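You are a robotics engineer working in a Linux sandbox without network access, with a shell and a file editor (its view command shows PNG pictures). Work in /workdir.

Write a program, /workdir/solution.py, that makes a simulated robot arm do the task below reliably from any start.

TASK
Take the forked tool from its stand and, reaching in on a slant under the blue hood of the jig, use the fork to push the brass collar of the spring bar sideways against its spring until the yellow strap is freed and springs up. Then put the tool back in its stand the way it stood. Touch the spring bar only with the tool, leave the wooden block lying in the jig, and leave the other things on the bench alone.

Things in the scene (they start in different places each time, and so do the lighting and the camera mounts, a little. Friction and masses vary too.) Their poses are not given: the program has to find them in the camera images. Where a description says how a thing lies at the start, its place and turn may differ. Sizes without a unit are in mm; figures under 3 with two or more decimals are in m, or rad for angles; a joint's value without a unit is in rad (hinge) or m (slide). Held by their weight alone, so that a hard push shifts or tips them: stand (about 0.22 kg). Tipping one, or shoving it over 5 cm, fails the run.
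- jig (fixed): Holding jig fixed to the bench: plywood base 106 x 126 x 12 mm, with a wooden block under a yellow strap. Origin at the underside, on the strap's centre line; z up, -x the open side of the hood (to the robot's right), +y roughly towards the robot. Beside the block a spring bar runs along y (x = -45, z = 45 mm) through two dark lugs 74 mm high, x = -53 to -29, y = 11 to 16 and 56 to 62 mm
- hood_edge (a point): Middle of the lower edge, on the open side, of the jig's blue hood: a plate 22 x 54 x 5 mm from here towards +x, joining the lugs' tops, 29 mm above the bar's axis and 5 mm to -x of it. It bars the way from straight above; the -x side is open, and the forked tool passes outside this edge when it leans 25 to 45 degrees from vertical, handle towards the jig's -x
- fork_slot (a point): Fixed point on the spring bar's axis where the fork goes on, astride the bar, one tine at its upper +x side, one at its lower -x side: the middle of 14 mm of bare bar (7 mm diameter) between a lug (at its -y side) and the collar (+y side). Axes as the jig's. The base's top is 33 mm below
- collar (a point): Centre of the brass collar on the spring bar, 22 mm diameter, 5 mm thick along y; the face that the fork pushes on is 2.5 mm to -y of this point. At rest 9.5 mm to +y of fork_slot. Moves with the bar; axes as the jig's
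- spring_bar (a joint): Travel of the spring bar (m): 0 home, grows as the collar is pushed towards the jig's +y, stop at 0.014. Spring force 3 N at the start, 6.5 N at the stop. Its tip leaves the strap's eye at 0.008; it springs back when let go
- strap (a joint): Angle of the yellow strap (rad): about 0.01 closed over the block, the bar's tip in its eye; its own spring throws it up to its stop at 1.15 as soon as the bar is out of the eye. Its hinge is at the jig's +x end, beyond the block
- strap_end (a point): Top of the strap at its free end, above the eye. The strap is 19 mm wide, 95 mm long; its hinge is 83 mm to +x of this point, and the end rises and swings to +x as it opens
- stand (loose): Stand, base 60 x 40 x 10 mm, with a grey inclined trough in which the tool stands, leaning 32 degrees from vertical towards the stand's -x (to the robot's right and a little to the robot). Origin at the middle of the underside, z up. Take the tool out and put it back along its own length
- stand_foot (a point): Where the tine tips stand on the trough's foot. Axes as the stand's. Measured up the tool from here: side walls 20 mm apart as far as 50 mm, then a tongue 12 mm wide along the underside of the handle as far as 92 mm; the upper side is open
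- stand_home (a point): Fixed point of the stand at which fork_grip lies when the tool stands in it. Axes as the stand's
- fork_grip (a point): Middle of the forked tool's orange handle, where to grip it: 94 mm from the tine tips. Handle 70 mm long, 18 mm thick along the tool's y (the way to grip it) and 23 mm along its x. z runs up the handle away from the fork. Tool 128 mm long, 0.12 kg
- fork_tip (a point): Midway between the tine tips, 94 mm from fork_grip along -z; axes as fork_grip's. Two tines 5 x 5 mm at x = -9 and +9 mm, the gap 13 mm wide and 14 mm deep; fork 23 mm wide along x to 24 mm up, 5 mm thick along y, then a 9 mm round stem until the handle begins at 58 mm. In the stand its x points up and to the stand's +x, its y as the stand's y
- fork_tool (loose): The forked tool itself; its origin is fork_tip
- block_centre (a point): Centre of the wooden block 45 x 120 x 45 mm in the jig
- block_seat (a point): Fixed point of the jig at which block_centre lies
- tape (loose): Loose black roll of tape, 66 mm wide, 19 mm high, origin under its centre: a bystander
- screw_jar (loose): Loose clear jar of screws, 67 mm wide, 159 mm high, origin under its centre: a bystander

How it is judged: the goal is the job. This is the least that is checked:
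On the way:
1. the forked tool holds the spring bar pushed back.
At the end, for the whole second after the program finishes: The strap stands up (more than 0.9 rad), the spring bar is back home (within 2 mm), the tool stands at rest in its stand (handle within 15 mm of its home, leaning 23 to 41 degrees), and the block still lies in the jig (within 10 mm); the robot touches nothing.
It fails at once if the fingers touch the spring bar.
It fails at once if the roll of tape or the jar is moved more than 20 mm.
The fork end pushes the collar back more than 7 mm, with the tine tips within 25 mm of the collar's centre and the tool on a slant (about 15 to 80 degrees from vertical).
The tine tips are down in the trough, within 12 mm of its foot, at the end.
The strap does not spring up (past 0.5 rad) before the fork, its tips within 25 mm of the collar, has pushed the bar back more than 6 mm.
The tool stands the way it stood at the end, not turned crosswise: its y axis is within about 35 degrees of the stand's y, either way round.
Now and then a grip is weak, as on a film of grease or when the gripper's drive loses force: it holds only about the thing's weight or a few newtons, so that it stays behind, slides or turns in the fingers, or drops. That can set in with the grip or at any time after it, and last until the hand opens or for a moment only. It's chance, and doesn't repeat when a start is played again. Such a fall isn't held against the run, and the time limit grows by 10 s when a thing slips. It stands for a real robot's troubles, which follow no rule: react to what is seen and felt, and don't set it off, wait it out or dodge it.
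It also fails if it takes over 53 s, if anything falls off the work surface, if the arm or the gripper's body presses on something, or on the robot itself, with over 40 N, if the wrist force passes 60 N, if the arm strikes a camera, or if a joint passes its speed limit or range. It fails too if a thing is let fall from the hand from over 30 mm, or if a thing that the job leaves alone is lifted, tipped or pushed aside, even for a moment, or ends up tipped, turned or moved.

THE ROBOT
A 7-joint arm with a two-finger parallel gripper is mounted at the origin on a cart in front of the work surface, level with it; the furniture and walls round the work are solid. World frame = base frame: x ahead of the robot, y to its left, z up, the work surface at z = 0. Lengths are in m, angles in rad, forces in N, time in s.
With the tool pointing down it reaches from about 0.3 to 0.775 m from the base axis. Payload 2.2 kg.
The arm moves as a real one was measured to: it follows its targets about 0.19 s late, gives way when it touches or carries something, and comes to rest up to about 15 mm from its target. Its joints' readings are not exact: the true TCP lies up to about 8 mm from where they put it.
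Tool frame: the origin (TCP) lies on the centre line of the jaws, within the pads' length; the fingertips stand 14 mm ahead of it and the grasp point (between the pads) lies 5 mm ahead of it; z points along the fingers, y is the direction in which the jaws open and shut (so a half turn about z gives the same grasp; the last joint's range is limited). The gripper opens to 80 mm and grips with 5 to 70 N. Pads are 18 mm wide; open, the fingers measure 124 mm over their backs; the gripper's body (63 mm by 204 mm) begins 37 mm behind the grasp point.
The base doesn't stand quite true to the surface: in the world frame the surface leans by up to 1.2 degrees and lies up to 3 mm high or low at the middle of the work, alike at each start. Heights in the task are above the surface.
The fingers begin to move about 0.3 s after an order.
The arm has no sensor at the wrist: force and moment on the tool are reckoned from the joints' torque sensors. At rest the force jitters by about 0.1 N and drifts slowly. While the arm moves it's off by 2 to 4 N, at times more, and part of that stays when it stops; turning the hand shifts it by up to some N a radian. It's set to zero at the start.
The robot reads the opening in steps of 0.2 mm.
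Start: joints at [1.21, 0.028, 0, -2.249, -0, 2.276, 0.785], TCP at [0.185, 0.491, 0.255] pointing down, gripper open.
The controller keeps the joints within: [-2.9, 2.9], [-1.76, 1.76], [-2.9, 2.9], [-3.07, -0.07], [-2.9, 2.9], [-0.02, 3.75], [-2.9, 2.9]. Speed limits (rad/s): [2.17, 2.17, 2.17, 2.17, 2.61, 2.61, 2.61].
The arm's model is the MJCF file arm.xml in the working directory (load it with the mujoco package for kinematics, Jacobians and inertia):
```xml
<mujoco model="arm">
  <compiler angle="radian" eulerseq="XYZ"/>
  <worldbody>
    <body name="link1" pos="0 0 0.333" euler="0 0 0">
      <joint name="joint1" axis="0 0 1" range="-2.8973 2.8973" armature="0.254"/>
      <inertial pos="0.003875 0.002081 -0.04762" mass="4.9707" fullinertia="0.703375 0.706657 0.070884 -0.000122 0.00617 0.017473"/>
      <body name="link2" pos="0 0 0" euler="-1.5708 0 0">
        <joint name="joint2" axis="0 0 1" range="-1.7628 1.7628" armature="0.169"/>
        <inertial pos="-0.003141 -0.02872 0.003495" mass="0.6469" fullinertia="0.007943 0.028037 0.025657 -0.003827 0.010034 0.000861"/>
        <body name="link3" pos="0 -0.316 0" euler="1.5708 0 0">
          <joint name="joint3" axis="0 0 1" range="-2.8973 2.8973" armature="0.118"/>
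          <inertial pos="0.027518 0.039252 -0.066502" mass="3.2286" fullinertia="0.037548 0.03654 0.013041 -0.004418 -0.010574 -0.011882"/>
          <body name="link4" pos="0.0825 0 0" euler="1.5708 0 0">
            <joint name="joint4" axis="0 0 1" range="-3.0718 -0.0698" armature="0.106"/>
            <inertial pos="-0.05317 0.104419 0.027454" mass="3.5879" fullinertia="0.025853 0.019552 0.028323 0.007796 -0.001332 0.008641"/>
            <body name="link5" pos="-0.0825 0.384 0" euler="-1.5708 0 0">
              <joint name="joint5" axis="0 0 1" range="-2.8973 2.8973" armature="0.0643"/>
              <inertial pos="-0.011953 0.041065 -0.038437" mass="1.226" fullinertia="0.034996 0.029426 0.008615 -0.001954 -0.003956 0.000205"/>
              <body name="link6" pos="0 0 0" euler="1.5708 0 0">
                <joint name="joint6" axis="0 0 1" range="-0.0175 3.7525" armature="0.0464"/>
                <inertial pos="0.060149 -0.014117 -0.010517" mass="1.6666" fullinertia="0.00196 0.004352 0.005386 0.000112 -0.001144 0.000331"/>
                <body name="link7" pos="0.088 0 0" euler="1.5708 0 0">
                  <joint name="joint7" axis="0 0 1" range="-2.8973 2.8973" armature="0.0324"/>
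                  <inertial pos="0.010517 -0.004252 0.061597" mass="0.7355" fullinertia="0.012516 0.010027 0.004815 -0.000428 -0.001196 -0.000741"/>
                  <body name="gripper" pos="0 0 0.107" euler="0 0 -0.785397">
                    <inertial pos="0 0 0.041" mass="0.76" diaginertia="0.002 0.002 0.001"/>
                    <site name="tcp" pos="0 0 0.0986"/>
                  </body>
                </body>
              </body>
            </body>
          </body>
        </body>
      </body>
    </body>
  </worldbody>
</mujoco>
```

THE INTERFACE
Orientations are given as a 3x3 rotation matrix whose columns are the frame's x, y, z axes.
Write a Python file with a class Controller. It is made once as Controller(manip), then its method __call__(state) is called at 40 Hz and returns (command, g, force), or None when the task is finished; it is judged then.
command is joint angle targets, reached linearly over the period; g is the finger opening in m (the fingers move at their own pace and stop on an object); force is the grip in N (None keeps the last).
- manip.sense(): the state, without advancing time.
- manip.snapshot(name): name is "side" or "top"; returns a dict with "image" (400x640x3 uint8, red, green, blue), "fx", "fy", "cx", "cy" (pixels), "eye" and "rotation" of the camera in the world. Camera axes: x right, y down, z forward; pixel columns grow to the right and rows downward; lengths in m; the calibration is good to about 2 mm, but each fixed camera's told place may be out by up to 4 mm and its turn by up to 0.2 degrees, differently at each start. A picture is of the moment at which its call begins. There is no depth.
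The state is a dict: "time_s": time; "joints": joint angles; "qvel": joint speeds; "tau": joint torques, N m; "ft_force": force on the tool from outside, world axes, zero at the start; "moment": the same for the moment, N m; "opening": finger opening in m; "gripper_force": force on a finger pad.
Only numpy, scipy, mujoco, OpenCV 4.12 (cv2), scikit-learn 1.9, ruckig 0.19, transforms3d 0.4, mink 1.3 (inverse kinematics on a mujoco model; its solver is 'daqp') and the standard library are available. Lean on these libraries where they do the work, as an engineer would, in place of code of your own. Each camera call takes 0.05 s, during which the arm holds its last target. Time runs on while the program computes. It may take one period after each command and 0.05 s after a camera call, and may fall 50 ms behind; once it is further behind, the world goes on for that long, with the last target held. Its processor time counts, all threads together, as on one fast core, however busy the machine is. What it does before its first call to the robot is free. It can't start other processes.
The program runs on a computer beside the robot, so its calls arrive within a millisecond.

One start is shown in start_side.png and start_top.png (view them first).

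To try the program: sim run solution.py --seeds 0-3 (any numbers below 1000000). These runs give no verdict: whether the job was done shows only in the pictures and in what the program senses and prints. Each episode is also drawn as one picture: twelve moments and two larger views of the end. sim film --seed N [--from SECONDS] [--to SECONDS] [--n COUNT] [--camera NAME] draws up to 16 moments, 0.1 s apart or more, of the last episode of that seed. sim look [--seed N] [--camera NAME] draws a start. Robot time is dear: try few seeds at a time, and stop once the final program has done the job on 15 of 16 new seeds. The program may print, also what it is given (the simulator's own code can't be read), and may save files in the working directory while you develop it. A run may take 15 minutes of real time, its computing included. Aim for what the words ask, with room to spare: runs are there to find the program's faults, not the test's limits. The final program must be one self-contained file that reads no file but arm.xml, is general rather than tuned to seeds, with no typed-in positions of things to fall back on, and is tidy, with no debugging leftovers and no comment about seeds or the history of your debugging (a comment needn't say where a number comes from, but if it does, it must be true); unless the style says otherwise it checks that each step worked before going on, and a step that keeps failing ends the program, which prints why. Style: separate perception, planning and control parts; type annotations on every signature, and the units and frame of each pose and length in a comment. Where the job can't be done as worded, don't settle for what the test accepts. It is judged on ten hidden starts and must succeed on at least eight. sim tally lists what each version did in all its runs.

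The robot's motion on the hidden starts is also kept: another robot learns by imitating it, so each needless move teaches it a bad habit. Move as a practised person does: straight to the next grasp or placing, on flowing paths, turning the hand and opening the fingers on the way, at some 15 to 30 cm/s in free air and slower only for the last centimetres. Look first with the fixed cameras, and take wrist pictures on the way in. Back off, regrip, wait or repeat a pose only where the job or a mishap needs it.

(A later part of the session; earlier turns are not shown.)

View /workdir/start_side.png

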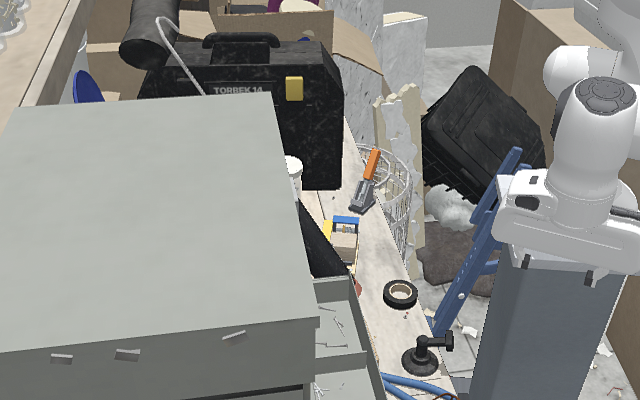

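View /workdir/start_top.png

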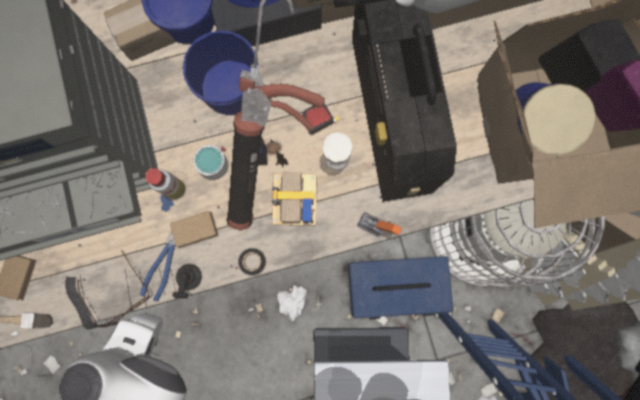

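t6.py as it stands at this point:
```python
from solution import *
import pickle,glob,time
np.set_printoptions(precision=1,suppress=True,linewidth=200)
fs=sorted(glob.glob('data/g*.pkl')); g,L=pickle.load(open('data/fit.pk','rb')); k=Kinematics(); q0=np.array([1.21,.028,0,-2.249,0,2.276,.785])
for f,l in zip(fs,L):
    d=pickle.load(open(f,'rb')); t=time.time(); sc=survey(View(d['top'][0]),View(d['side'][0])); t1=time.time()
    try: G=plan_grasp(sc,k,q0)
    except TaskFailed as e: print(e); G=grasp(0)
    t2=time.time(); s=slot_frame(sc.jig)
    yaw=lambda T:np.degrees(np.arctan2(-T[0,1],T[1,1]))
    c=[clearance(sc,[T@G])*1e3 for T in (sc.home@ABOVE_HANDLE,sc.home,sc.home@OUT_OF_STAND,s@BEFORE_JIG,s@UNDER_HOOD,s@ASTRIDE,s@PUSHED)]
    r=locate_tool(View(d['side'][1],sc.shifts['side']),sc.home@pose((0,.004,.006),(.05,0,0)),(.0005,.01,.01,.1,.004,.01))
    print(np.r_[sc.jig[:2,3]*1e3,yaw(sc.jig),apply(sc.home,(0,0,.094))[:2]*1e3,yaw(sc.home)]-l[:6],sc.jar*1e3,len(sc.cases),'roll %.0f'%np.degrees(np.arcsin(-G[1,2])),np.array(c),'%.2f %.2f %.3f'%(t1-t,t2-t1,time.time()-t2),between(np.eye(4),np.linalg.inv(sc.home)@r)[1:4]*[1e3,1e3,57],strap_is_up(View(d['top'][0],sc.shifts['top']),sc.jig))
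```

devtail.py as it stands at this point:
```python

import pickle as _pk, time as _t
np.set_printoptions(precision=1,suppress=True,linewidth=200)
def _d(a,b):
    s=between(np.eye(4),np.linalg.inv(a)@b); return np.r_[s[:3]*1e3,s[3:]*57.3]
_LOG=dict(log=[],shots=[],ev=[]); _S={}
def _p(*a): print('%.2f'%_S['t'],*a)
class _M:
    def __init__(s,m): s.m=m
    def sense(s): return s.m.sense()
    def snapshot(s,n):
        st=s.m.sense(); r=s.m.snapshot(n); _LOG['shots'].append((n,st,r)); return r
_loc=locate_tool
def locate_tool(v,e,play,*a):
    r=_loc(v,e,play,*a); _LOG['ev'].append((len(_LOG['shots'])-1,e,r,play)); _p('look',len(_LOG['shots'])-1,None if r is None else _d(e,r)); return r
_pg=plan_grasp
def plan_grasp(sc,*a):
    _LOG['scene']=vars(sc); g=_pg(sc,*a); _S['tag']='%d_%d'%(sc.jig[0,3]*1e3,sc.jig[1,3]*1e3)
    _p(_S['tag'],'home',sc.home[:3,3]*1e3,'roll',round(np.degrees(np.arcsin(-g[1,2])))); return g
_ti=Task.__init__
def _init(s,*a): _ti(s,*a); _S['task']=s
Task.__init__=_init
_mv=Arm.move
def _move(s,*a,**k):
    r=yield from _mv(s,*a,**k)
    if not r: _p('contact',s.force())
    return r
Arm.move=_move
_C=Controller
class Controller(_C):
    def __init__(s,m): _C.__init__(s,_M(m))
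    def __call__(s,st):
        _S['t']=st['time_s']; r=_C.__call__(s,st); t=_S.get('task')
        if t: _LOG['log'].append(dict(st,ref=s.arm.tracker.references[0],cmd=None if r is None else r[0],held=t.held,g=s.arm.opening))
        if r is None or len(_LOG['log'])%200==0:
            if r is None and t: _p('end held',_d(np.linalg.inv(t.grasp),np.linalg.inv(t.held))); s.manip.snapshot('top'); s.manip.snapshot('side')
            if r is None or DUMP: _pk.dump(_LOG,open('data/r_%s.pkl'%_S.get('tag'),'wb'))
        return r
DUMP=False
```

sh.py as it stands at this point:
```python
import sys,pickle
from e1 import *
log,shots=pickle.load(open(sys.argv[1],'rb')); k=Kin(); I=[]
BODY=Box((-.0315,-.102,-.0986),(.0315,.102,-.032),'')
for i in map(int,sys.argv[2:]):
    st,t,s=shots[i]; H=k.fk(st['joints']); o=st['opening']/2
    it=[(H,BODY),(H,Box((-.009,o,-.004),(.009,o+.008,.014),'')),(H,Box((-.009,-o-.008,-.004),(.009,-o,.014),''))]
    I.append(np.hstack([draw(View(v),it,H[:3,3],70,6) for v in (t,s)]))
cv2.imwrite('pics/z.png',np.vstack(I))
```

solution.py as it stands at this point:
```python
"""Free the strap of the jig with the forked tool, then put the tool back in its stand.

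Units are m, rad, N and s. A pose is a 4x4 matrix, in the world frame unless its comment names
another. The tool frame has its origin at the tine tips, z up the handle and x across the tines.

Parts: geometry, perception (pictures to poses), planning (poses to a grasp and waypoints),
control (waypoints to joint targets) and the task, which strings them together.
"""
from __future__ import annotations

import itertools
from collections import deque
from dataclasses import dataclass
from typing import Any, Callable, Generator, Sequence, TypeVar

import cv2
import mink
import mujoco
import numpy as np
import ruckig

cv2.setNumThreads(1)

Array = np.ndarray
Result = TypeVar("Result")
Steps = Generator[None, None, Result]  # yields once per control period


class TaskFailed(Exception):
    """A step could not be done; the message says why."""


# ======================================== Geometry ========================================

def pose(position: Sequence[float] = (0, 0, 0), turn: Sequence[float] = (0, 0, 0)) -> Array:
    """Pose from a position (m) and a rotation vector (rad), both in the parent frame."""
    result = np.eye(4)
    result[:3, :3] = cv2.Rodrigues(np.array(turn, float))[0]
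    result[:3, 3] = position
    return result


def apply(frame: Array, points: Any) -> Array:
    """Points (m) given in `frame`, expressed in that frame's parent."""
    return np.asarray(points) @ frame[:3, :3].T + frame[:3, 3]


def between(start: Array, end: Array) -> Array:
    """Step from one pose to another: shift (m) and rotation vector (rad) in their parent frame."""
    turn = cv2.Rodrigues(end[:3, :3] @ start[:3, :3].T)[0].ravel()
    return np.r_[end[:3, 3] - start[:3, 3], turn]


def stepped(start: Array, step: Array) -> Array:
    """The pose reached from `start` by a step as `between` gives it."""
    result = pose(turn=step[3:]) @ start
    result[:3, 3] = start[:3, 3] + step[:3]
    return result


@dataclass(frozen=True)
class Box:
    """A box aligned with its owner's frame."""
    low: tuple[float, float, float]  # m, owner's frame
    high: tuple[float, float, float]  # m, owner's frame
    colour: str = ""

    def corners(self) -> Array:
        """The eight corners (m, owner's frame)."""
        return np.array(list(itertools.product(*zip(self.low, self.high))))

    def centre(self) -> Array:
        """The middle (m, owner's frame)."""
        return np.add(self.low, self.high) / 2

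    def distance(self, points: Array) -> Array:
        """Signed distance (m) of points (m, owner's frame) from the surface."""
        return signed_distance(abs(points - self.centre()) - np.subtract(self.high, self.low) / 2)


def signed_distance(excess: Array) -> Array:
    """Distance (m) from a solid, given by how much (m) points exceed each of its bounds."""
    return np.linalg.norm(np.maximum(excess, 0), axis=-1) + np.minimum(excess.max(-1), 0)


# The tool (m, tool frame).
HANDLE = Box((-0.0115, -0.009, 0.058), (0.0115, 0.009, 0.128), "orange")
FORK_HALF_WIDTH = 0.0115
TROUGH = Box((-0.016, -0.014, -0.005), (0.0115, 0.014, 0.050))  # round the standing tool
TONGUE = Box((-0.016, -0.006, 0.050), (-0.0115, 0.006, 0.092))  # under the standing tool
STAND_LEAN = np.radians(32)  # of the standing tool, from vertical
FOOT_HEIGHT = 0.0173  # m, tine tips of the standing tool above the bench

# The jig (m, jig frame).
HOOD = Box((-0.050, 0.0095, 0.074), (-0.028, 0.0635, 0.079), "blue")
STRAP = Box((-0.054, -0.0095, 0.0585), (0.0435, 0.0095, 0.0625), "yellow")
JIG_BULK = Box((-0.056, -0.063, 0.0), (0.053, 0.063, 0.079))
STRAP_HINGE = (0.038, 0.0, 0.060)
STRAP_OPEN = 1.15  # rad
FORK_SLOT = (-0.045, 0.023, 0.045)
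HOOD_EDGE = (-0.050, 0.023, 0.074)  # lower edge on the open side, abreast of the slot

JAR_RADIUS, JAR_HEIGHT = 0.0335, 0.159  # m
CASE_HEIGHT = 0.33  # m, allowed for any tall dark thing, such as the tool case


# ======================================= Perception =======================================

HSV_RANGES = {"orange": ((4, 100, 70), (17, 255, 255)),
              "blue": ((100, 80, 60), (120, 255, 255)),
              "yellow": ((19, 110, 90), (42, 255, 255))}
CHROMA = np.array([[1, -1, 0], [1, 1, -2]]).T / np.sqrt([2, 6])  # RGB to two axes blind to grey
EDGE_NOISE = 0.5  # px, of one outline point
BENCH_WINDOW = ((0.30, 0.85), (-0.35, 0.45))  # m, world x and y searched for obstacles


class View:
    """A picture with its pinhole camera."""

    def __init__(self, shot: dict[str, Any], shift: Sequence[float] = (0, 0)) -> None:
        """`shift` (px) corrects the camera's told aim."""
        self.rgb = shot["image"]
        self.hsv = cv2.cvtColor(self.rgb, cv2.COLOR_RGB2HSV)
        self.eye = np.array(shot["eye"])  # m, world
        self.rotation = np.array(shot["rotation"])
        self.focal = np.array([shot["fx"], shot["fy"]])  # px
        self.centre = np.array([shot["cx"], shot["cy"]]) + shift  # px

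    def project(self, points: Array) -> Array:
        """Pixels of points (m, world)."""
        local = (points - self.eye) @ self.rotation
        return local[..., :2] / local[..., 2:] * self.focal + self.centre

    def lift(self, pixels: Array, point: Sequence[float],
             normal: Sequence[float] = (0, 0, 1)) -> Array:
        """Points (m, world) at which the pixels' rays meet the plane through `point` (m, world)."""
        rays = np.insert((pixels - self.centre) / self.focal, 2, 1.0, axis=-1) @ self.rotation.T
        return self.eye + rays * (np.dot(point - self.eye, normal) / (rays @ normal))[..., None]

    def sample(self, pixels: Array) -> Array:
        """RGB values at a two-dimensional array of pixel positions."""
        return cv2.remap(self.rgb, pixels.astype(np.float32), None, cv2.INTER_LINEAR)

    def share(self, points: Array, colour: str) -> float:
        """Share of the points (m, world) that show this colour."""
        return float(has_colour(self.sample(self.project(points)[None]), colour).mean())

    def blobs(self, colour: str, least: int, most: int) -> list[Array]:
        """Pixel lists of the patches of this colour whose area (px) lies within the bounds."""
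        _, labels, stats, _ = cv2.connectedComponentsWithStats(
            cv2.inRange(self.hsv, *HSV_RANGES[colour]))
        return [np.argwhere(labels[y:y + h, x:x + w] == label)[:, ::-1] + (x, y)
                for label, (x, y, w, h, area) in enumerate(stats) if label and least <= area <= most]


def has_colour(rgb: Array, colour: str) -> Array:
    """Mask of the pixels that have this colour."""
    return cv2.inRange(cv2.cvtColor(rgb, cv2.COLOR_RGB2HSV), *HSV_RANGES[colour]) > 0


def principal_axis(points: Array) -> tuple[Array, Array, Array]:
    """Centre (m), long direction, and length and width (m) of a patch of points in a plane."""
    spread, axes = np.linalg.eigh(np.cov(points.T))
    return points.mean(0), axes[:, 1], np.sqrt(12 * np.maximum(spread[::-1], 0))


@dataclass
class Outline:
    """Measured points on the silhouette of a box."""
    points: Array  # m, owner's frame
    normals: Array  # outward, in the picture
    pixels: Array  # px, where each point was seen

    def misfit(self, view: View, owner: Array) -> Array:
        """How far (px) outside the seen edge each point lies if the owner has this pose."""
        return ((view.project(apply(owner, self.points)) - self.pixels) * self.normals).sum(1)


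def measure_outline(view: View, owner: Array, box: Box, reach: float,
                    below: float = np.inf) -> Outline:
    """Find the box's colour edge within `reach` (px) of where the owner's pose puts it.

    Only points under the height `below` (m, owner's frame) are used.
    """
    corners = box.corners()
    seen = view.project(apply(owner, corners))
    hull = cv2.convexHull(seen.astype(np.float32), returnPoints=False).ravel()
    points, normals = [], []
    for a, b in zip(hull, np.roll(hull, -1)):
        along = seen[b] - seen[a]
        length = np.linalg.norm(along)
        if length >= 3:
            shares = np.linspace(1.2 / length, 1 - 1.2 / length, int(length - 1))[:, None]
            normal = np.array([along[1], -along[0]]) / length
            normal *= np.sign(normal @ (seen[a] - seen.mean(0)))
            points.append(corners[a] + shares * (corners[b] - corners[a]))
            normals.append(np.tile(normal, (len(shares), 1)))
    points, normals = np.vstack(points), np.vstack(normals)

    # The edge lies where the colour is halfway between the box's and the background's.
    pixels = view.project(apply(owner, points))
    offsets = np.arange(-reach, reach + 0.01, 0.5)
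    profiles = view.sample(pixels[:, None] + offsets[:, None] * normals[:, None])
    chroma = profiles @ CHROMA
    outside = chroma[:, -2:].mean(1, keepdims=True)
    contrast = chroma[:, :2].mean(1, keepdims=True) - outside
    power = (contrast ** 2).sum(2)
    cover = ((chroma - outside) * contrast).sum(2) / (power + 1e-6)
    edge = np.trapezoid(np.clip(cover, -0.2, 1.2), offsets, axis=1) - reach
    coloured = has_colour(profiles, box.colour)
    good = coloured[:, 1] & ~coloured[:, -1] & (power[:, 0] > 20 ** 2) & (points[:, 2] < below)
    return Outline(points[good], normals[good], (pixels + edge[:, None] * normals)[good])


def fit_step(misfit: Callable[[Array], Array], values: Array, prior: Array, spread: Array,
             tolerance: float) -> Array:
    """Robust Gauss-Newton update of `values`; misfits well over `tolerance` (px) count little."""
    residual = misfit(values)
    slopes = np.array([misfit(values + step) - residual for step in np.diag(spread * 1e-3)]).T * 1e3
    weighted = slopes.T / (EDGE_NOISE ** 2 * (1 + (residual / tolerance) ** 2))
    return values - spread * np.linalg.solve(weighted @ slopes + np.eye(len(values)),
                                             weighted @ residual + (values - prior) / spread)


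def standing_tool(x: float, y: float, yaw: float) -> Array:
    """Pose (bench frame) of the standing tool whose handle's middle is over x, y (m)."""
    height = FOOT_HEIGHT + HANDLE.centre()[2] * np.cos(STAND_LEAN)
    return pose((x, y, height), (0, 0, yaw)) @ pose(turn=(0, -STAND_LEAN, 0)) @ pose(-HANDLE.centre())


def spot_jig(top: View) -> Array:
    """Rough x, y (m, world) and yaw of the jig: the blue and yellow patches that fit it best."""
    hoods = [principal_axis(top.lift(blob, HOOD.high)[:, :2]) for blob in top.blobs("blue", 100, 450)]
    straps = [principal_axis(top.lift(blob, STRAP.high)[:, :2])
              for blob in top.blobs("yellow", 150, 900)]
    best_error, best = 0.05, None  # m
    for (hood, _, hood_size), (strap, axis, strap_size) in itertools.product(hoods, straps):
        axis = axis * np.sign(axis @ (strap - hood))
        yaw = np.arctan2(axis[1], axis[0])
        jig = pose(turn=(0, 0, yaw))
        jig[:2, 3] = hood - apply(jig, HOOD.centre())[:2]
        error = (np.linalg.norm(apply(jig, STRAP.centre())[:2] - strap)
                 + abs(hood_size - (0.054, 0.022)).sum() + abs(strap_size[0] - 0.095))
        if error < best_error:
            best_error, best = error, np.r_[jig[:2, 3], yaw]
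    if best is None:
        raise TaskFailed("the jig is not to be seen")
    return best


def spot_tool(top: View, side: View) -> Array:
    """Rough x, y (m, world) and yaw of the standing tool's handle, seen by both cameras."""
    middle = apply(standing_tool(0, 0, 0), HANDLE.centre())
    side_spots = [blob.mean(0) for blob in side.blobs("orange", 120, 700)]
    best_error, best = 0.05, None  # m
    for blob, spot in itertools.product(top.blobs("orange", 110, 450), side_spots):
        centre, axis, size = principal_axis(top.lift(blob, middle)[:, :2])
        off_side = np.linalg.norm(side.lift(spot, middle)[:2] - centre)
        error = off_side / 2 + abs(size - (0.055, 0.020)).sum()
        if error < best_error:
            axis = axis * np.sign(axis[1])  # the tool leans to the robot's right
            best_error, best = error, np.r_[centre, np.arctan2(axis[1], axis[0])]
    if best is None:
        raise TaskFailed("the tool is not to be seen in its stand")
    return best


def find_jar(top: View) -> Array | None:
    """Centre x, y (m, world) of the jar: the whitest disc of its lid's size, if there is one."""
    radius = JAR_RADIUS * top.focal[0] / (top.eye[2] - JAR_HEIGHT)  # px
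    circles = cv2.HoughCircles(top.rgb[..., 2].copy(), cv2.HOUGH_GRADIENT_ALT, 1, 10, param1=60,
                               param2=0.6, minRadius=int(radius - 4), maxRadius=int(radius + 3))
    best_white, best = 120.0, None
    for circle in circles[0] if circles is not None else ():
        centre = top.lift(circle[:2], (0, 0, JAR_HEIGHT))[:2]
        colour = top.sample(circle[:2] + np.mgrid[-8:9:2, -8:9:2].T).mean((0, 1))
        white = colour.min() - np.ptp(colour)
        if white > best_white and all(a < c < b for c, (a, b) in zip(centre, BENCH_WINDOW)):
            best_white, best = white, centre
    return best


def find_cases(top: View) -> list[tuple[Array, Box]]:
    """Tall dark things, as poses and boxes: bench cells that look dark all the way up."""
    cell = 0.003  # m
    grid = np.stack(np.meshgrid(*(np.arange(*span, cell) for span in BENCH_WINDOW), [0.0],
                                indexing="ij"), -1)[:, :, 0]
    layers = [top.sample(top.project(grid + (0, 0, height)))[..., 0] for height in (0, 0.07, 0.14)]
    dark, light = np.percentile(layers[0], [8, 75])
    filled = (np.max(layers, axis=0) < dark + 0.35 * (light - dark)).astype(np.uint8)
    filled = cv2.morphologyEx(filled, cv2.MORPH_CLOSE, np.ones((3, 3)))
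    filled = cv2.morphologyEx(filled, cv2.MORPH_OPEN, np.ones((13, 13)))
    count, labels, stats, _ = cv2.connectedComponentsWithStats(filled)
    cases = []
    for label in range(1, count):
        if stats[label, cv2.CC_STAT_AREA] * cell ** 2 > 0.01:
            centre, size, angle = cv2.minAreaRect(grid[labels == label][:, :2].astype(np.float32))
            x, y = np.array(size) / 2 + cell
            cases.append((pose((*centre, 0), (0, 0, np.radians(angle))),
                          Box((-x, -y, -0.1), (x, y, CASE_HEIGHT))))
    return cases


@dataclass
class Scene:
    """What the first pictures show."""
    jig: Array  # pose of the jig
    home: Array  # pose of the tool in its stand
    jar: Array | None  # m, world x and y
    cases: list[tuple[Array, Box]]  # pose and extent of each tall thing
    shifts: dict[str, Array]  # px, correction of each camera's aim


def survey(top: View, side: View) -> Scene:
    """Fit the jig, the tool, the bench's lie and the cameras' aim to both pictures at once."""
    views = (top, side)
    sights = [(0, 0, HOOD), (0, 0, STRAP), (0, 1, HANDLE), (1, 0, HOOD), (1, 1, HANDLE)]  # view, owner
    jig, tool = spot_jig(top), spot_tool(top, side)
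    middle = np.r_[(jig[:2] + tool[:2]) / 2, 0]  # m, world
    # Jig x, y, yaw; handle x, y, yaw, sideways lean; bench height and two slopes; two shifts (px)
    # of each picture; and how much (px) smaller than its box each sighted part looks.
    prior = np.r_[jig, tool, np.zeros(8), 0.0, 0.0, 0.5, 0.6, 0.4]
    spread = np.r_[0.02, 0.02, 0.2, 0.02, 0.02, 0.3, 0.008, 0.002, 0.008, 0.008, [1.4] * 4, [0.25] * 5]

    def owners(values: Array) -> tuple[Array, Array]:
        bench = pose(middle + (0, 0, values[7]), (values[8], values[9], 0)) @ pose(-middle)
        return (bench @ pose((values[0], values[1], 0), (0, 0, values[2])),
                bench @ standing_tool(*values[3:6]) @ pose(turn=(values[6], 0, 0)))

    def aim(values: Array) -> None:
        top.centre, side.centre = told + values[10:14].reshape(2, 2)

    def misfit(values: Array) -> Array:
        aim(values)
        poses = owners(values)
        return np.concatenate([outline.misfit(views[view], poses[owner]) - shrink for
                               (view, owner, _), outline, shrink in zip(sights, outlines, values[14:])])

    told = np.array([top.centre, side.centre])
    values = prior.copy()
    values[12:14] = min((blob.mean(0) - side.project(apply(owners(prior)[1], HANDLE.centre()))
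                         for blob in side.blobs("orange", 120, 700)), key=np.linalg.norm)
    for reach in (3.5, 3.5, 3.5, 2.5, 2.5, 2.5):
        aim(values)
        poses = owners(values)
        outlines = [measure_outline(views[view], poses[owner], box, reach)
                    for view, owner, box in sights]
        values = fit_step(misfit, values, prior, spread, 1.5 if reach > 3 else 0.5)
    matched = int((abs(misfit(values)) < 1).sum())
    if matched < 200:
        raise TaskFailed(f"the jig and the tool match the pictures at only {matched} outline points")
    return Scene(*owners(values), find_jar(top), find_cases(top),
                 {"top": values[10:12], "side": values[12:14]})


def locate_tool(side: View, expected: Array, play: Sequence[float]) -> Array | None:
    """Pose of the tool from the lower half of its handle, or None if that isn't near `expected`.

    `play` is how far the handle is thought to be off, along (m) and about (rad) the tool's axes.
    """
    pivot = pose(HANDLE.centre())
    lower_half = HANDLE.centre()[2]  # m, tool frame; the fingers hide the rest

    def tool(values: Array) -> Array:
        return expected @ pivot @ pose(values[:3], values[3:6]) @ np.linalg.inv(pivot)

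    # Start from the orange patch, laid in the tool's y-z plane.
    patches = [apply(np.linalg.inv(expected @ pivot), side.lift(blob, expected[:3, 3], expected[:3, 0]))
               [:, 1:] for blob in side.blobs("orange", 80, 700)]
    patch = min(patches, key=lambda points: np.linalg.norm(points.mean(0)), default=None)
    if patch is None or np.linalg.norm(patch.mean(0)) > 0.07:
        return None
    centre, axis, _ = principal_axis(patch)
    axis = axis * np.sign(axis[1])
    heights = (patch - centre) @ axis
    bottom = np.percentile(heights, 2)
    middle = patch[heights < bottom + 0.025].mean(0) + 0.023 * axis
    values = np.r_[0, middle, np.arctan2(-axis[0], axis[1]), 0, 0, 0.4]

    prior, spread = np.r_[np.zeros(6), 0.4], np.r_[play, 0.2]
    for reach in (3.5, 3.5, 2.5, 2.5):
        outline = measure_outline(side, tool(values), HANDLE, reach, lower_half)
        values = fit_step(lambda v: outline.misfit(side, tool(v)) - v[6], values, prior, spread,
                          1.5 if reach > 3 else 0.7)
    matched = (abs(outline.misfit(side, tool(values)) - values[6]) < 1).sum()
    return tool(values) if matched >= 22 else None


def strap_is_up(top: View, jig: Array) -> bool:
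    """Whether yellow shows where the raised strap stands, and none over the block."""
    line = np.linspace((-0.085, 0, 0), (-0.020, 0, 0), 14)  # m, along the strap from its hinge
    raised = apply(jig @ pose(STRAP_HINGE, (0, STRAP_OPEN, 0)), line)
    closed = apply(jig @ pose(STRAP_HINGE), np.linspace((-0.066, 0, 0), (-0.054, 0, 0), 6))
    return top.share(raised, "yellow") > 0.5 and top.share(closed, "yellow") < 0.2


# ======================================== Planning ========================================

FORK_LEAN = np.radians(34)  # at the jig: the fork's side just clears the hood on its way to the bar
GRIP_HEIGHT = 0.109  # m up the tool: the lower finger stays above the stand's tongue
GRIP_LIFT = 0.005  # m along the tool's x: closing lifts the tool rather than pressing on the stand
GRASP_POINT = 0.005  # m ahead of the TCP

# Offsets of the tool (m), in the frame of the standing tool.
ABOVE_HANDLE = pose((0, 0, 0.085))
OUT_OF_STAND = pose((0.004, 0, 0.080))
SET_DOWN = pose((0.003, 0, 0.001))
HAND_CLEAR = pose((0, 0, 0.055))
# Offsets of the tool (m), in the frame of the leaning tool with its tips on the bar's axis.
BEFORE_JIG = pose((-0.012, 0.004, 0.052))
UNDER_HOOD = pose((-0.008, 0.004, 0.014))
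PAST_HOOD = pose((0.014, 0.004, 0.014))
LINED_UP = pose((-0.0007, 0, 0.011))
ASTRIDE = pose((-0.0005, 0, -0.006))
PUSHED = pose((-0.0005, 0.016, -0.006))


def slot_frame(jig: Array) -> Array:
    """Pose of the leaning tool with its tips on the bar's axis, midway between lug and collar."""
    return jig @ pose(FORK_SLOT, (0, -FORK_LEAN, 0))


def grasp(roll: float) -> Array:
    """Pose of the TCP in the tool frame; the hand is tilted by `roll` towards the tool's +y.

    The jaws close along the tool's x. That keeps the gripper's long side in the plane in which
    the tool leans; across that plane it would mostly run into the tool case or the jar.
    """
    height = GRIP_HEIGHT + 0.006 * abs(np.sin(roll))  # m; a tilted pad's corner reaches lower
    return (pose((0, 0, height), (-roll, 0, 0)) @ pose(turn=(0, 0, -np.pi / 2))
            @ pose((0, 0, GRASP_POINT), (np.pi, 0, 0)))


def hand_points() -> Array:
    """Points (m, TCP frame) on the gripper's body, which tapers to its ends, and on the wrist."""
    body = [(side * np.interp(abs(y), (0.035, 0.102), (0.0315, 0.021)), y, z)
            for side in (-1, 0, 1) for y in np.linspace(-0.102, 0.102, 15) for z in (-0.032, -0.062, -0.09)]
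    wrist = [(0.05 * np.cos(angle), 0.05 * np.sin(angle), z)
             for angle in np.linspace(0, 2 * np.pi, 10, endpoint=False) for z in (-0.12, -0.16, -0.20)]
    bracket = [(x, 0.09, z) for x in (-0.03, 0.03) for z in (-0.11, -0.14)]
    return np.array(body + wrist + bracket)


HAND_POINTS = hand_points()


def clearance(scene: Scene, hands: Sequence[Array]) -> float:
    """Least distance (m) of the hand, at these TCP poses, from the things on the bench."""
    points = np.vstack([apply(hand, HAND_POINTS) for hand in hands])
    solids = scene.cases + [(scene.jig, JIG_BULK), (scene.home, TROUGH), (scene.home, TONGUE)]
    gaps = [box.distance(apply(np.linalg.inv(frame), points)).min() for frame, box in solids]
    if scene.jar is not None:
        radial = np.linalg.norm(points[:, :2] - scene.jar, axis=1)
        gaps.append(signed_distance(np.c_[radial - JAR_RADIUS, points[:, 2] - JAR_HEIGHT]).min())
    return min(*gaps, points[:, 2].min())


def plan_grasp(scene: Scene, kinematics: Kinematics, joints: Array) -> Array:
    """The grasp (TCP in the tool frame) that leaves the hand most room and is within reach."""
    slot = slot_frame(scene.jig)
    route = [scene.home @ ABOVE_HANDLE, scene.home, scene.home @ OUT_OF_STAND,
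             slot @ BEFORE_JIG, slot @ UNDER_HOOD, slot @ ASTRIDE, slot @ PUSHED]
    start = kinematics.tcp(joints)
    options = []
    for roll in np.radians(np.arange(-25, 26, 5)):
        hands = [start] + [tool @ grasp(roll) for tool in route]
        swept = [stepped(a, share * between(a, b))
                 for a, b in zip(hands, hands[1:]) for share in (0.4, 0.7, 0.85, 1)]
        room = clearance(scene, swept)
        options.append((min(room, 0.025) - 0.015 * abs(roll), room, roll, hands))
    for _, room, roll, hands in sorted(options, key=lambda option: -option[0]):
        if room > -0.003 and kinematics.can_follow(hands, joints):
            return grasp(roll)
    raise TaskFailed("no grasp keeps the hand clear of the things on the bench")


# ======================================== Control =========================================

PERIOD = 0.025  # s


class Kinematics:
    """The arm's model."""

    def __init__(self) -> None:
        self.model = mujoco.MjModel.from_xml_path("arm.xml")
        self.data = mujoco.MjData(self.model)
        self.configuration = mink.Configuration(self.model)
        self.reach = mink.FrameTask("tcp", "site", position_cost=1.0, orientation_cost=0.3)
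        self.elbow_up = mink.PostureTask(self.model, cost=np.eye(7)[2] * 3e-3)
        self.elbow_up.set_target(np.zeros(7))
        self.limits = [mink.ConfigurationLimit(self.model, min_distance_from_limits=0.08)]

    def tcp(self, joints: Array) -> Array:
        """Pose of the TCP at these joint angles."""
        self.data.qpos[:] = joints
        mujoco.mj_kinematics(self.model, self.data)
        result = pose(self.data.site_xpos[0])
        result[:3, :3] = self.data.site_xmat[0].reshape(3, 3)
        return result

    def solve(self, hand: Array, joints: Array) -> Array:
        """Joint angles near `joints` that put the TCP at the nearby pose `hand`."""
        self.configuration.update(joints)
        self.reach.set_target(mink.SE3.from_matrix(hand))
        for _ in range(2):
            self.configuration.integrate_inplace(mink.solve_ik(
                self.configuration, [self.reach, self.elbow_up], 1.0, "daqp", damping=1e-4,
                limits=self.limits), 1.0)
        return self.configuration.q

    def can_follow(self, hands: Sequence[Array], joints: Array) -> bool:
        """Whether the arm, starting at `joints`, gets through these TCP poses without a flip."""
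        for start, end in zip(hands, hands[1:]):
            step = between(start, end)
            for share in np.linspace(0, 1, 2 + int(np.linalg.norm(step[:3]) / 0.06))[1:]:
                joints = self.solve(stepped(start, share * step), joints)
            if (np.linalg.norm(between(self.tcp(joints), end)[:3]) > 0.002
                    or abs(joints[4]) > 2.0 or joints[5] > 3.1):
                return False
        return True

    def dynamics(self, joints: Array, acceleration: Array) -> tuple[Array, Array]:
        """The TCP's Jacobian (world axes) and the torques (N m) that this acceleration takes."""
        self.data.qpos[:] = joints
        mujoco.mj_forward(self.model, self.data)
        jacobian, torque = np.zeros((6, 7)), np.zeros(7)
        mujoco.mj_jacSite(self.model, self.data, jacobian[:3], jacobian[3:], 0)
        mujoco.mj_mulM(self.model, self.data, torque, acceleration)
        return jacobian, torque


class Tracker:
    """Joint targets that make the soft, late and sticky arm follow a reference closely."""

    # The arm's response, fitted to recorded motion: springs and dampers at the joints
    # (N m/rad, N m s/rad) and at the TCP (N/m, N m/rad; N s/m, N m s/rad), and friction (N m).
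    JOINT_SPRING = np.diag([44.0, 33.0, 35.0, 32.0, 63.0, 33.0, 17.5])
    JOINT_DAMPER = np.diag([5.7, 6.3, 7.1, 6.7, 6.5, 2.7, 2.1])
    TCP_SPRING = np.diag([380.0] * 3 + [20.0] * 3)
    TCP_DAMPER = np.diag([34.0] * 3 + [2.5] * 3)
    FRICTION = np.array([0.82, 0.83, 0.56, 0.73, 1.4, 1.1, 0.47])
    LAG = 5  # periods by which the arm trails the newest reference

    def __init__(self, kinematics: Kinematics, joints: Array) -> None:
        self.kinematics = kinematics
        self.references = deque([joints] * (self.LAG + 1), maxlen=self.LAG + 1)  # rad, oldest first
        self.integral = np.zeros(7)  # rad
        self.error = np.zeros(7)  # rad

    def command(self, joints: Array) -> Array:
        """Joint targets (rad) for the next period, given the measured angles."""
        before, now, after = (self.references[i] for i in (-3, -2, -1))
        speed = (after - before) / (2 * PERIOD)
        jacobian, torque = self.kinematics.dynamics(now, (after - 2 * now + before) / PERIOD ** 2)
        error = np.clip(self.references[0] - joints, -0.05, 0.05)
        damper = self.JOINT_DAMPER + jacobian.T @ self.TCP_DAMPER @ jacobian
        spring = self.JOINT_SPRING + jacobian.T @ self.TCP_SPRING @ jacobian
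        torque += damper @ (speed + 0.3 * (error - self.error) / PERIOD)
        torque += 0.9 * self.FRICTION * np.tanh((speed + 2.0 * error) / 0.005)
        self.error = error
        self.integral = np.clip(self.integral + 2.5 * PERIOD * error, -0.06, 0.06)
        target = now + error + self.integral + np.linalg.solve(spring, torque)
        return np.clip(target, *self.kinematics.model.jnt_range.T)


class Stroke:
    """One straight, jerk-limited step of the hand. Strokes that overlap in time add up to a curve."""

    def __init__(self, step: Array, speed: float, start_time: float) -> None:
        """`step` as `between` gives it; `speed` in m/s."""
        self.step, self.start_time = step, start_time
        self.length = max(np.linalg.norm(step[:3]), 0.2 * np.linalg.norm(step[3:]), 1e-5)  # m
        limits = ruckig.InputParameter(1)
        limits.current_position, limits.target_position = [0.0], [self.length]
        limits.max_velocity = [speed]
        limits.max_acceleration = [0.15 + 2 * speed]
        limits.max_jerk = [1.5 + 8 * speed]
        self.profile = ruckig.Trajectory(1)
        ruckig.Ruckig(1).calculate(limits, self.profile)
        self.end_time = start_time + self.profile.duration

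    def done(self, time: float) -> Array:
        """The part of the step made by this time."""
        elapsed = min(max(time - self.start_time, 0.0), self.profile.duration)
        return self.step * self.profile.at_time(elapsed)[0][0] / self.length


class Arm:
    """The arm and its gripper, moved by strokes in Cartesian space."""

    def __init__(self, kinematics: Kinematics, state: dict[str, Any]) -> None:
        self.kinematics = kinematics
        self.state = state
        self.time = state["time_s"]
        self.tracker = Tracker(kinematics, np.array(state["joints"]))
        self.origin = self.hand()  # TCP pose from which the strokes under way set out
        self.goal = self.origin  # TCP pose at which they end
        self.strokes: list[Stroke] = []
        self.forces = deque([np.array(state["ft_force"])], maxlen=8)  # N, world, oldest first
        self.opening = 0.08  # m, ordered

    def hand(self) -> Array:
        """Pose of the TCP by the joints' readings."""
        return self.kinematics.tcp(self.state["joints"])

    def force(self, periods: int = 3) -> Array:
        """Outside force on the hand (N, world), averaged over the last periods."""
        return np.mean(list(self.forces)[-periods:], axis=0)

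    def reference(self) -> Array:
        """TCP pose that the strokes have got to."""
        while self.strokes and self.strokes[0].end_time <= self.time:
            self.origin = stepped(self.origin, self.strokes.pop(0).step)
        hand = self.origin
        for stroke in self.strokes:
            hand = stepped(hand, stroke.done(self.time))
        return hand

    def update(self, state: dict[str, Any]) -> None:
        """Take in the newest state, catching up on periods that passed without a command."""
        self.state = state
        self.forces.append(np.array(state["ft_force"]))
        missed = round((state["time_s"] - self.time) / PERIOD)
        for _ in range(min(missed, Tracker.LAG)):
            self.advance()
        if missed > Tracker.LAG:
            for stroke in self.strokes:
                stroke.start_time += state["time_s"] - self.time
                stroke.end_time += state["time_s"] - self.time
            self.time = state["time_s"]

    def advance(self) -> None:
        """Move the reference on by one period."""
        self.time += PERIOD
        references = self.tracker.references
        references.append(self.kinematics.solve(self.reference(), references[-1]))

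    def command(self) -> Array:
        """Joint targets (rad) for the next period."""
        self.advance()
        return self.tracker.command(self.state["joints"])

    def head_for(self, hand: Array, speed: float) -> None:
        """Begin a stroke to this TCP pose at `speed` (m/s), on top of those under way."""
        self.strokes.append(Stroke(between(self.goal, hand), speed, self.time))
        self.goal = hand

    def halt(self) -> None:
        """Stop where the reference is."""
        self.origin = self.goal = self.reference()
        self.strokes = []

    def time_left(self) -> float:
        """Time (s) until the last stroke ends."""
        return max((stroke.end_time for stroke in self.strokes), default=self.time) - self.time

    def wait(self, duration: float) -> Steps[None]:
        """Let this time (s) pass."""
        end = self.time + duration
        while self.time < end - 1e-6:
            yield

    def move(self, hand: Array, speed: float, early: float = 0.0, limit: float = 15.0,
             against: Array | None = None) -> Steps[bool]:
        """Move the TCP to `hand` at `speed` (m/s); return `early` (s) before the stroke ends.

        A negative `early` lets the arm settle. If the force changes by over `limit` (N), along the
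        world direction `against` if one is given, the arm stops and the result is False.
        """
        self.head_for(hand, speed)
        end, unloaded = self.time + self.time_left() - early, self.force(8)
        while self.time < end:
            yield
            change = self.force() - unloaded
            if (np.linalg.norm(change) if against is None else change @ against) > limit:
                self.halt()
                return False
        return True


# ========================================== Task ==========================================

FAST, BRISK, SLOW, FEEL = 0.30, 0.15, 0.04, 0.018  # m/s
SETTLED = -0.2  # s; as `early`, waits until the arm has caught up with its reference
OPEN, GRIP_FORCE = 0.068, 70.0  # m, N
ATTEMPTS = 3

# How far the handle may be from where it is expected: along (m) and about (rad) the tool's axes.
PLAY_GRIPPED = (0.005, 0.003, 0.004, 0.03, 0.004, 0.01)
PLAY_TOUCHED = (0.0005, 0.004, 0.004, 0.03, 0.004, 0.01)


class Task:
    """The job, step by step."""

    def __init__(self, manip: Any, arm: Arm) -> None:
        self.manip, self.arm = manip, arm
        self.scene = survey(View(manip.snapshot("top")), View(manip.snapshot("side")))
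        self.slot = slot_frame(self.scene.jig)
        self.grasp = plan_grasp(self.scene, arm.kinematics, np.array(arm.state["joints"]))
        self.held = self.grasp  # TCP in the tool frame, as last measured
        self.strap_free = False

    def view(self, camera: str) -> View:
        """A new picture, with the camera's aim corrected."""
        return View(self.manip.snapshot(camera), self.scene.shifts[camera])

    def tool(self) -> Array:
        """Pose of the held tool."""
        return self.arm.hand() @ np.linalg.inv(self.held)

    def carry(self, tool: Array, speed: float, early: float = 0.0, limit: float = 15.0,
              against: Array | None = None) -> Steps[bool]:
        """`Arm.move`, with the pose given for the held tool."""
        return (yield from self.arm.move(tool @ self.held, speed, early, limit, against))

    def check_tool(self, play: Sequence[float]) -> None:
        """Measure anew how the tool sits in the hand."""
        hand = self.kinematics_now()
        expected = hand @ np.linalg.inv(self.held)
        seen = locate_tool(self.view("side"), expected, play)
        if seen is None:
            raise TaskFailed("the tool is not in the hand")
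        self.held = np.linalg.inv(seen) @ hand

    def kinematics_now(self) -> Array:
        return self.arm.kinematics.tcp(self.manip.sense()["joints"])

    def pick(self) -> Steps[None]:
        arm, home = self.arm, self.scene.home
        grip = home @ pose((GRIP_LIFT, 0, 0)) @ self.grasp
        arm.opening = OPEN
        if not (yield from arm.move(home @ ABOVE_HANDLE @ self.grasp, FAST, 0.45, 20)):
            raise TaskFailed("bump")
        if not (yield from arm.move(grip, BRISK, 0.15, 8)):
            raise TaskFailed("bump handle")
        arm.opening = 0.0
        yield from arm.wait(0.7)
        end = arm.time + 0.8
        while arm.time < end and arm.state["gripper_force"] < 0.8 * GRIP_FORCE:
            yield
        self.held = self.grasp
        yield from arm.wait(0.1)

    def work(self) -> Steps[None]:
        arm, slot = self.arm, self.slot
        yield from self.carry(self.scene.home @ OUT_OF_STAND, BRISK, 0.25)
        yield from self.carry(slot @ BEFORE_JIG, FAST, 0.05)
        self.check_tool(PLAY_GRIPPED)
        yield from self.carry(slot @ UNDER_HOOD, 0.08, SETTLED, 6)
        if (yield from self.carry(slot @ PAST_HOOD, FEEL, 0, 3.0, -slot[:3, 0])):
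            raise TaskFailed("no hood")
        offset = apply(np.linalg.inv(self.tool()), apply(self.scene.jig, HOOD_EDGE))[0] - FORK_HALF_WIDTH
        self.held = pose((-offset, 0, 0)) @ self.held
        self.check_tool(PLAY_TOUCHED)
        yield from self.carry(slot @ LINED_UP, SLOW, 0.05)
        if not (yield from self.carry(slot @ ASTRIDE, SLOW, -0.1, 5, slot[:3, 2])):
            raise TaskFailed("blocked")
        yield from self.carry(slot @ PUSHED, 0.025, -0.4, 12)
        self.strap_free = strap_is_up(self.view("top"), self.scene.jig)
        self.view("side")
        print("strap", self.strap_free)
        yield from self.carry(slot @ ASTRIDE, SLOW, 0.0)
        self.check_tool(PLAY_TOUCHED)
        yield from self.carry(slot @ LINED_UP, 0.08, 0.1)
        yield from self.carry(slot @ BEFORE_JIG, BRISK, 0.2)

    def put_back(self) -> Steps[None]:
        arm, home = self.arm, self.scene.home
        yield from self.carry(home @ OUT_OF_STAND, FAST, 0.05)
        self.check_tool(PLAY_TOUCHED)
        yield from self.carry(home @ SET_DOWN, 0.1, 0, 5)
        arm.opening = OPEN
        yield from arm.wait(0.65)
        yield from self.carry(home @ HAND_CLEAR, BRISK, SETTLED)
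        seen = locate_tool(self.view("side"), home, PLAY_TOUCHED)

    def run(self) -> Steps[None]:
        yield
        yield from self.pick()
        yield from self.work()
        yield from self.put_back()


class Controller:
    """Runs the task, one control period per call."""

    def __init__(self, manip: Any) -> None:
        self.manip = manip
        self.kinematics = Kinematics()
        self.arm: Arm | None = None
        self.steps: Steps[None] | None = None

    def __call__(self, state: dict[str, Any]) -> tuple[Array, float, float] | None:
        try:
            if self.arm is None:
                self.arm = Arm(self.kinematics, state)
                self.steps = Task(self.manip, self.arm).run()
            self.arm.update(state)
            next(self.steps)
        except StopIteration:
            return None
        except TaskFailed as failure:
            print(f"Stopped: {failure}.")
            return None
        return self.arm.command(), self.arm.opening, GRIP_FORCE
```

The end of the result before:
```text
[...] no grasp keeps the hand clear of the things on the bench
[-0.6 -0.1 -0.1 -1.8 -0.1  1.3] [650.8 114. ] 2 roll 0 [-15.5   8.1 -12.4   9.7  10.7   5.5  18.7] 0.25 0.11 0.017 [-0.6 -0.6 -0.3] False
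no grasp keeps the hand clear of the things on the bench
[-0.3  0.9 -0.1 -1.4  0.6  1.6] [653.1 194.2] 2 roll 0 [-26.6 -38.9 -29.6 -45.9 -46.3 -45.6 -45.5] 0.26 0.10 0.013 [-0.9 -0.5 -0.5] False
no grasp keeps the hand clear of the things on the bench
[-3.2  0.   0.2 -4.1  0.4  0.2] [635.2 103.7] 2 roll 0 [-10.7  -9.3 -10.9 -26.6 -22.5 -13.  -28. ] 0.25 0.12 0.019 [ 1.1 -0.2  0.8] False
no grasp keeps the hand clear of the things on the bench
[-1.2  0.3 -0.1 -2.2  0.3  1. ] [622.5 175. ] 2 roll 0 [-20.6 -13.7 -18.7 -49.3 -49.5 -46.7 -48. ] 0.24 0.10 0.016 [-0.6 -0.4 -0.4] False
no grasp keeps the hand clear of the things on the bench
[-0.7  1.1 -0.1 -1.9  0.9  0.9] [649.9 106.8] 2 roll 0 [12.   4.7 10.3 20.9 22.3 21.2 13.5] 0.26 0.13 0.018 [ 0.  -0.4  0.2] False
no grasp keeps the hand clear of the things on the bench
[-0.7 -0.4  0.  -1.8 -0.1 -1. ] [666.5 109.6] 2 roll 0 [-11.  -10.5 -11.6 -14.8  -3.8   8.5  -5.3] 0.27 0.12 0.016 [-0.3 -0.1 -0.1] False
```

```bash
cd /workdir; python - <<'E'
s=open('solution.py').read()
s=s.replace("""    layers = [top.sample(top.project(grid + (0, 0, height)))[..., 0] for height in (0, 0.07, 0.14)]
""","""    colours = np.array([top.sample(top.project(grid + (0, 0, z))) for z in (0, 0.07, 0.14)], float)
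    layers = colours.max(-1) + np.ptp(colours, axis=-1)  # low only for black, not for dark colours
""").replace("cell ** 2 > 0.01:","cell ** 2 > 0.02:")
open('solution.py','w').write(s)
E
python t6.py
```

```text
[-0.2 -1.2 -0.1 -1.4 -1.   1. ] [657.5  81.1] 1 roll 10 [34.3 31.4 33.1 29.8 32.6 33.5 40.8] 0.32 0.09 0.014 [-0.2 -0.3  0. ] False
[-2.9  0.6 -0.1 -3.6  0.8  0.3] [651.6 159.4] 1 roll 0 [60.4 29.8 56.4 53.4 53.2 50.1 65.8] 0.21 0.09 0.012 [-0.1 -0.4 -0. ] False
[-3.6 -3.6  0.  -4.2 -2.1  1.1] [610.1 184.1] 1 roll 0 [55.8 24.9 51.7 73.3 60.6 62.5 75.3] 0.21 0.08 0.012 [-0.3 -0.3 -0.1] False
[-0.8  0.2  0.1 -2.1 -0.1  1. ] [646.  114.1] 1 roll 0 [56.8 44.8 56.7 49.5 49.6 35.2 34.8] 0.20 0.11 0.017 [ 0.1 -0.3  0.1] False
no grasp keeps the hand clear of the things on the bench
[-0.7 -0.6 -0.  -1.8 -0.1 -1.6] [647.3  95.2] 1 roll 0 [77.9 54.  76.7  0.9  0.1 -2.7  5.6] 0.29 0.14 0.017 [-0.9 -0.1 -0.6] False
[ 1.1  2.5 -0.1 -0.2  2.3 -2.6] [597.2 164.4] 1 roll 0 [40.9 34.2 40.2 79.9 56.5 39.1 51.5] 0.28 0.13 0.014 [-0.3 -0.4  0. ] False
[-4.1 -1.5  0.2 -4.7 -0.8  0.8] [642.4 132.3] 1 roll 0 [54.4 27.7 50.9 76.  59.4 53.2 68.2] 0.27 0.12 0.016 [-0.4 -0.3 -0.2] False
[-0.5 -0.5  0.  -1.8 -0.1  0.7] [570.4  78.2] 1 roll 5 [61.1 52.5 60.2 25.3 19.7  1.7  9.3] 0.33 0.14 0.015 [-0.5 -0.1 -0.3] False
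[-1.5  1.  -0.1 -2.5  1.5 -0.2] [646.3 133.3] 1 roll 0 [67.1 32.6 62.6 64.9 59.3 54.4 63.3] 0.24 0.10 0.015 [-0.5 -0.5 -0.2] False
[-0.8 -0.1 -0.1 -2.  -0.2 -0. ] [603.2 226.3] 1 roll 10 [76.6 40.2 71.8 25.  20.2 14.3 21. ] 0.26 0.13 0.011 [-1.6 -0.4 -1.1] False
[-0.6 -0.1 -0.1 -1.8 -0.1  1.3] [650.8 114. ] 1 roll 10 [29.4 27.8 29.2 32.  38.9 39.5 43.3] 0.28 0.10 0.014 [-0.6 -0.6 -0.3] False
no grasp keeps the hand clear of the things on the bench
[-0.3  0.9 -0.1 -1.4  0.6  1.6] [653.1 194.2] 1 roll 0 [-27.1 -39.4 -30.1 106.3 102.6  99.  102.1] 0.24 0.09 0.015 [-0.9 -0.5 -0.5] False
[-3.2  0.   0.2 -4.1  0.4  0.2] [635.2 103.7] 1 roll 10 [31.7 20.9 29.  74.8 58.7 40.8 52.9] 0.23 0.11 0.010 [ 1.1 -0.2  0.8] False
[-1.2  0.3 -0.1 -2.2  0.3  1. ] [622.5 175. ] 1 roll 0 [45.7 40.2 45.2 89.7 62.2 43.2 53.6] 0.22 0.11 0.011 [-0.6 -0.4 -0.4] False
[-0.7  1.1 -0.1 -1.9  0.9  0.9] [649.9 106.8] 1 roll 15 [21.4 19.6 21.7 55.3 59.2 46.2 55.3] 0.20 0.08 0.010 [ 0.  -0.4  0.2] False
[-0.7 -0.4  0.  -1.8 -0.1 -1. ] [666.5 109.6] 1 roll -5 [48.5 34.2 46.7 33.  29.1 24.7 24.2] 0.23 0.08 0.014 [-0.3 -0.1 -0.1] False
```

```bash
cd /workdir; cat > go.sh <<'E'
#!/bin/bash
cat solution.py devtail.py > dev.py; sim run dev.py --seeds "$@"
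E
chmod +x go.sh; ./go.sh 1 --film
cat > pl.py <<'E'
import sys,pickle
from solution import *
np.set_printoptions(precision=1,suppress=True,linewidth=200)
L=pickle.load(open('data/r_%s.pkl'%sys.argv[1],'rb')); k=Kinematics(); sc=L['scene']; slot=slot_frame(sc['jig'])
t0,t1,n=float(sys.argv[2]),float(sys.argv[3]),int(sys.argv[4]); F=slot if sys.argv[5]=='j' else sc['home']
for l in [l for l in L['log'] if t0<=l['time_s']<=t1][::n]:
    a,b=[np.linalg.inv(F)@k.tcp(l[x])@np.linalg.inv(l['held']) for x in ('ref','joints')]
    print('%.2f'%l['time_s'],b[:3,3]*1e3,(b-a)[:3,3]*1e3,F[:3,:3].T@l['ft_force'],round(l['opening']*1e3,1),round(l['gripper_force'],1))
E
cat > sh.py <<'E'
import sys,pickle
from solution import *
L=pickle.load(open('data/r_%s.pkl'%sys.argv[1],'rb')); k=Kinematics(); sc=L['scene']; I=[]
FORK=Box((-.0115,-.0025,0),(.0115,.0025,.024))
for i in (map(int,sys.argv[2:]) if sys.argv[2:] else range(2,len(L['shots']))):
    n,st,s=L['shots'][i]; v=View(s,sc['shifts'][n]); H=k.tcp(st['joints']); it=[]
    for j,e,r,_ in L['ev']:
        if j==i and r is not None: it+=[(r,HANDLE),(r,FORK)]
    w=50;K=5; u0,v0=(v.project(apply(H,(0,0,.07)))-w).astype(int)
    im=cv2.resize(v.rgb[v0:v0+2*w,u0:u0+2*w,::-1],None,fx=K,fy=K,interpolation=cv2.INTER_CUBIC)
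    for T,b in it:
        uv=(v.project(apply(T,b.corners()))-[u0,v0]+.5)*K-.5
        cv2.polylines(im,[cv2.convexHull(uv.astype(np.int32))],True,(0,255,0),1)
    cv2.putText(im,'%d %.1f'%(i,st['time_s']),(5,20),0,.6,(0,0,255),2); I.append(im)
while len(I)%4: I.append(I[0]*0)
cv2.imwrite('pics/z.png',np.vstack([np.hstack(I[i:i+4]) for i in range(0,len(I),4)]))
E
```

```text
seed 1: ran (18.57 s, 0.14 s of it while the program computed)
  peaks (forces smoothed over 0.04 s; joint_speed as a share of its limit): {'wrist_N': 4.17, 'joint_speed': 0.41}
  printed:
    0.00 486_209 home [489.  -61.   18.1] roll 0
    6.59 look 2 [ 0.7 -5.  -2.2 -1.5 -0.   0. ]
    8.39 contact [-4.5 -3.1 -4.8]
    8.39 look 3 [-0.   1.1 -0.   0.6  0.   0.1]
    strap False
    11.69 look 6 [-0.  -0.4  0.2  0.   0.   0. ]
    14.12 look 7 [-0.   0.9 -0.2  0.8  0.   0.1]
    17.12 look 8 [-0.   2.3 -1.7  0.2  0.   0.1]
    17.12 end held [ 0.3 -3.3 -2.3 -0.1  0.   0.3]
seed 1 drawn, picture: /workdir/pics/film_20_1.png
1 run
```

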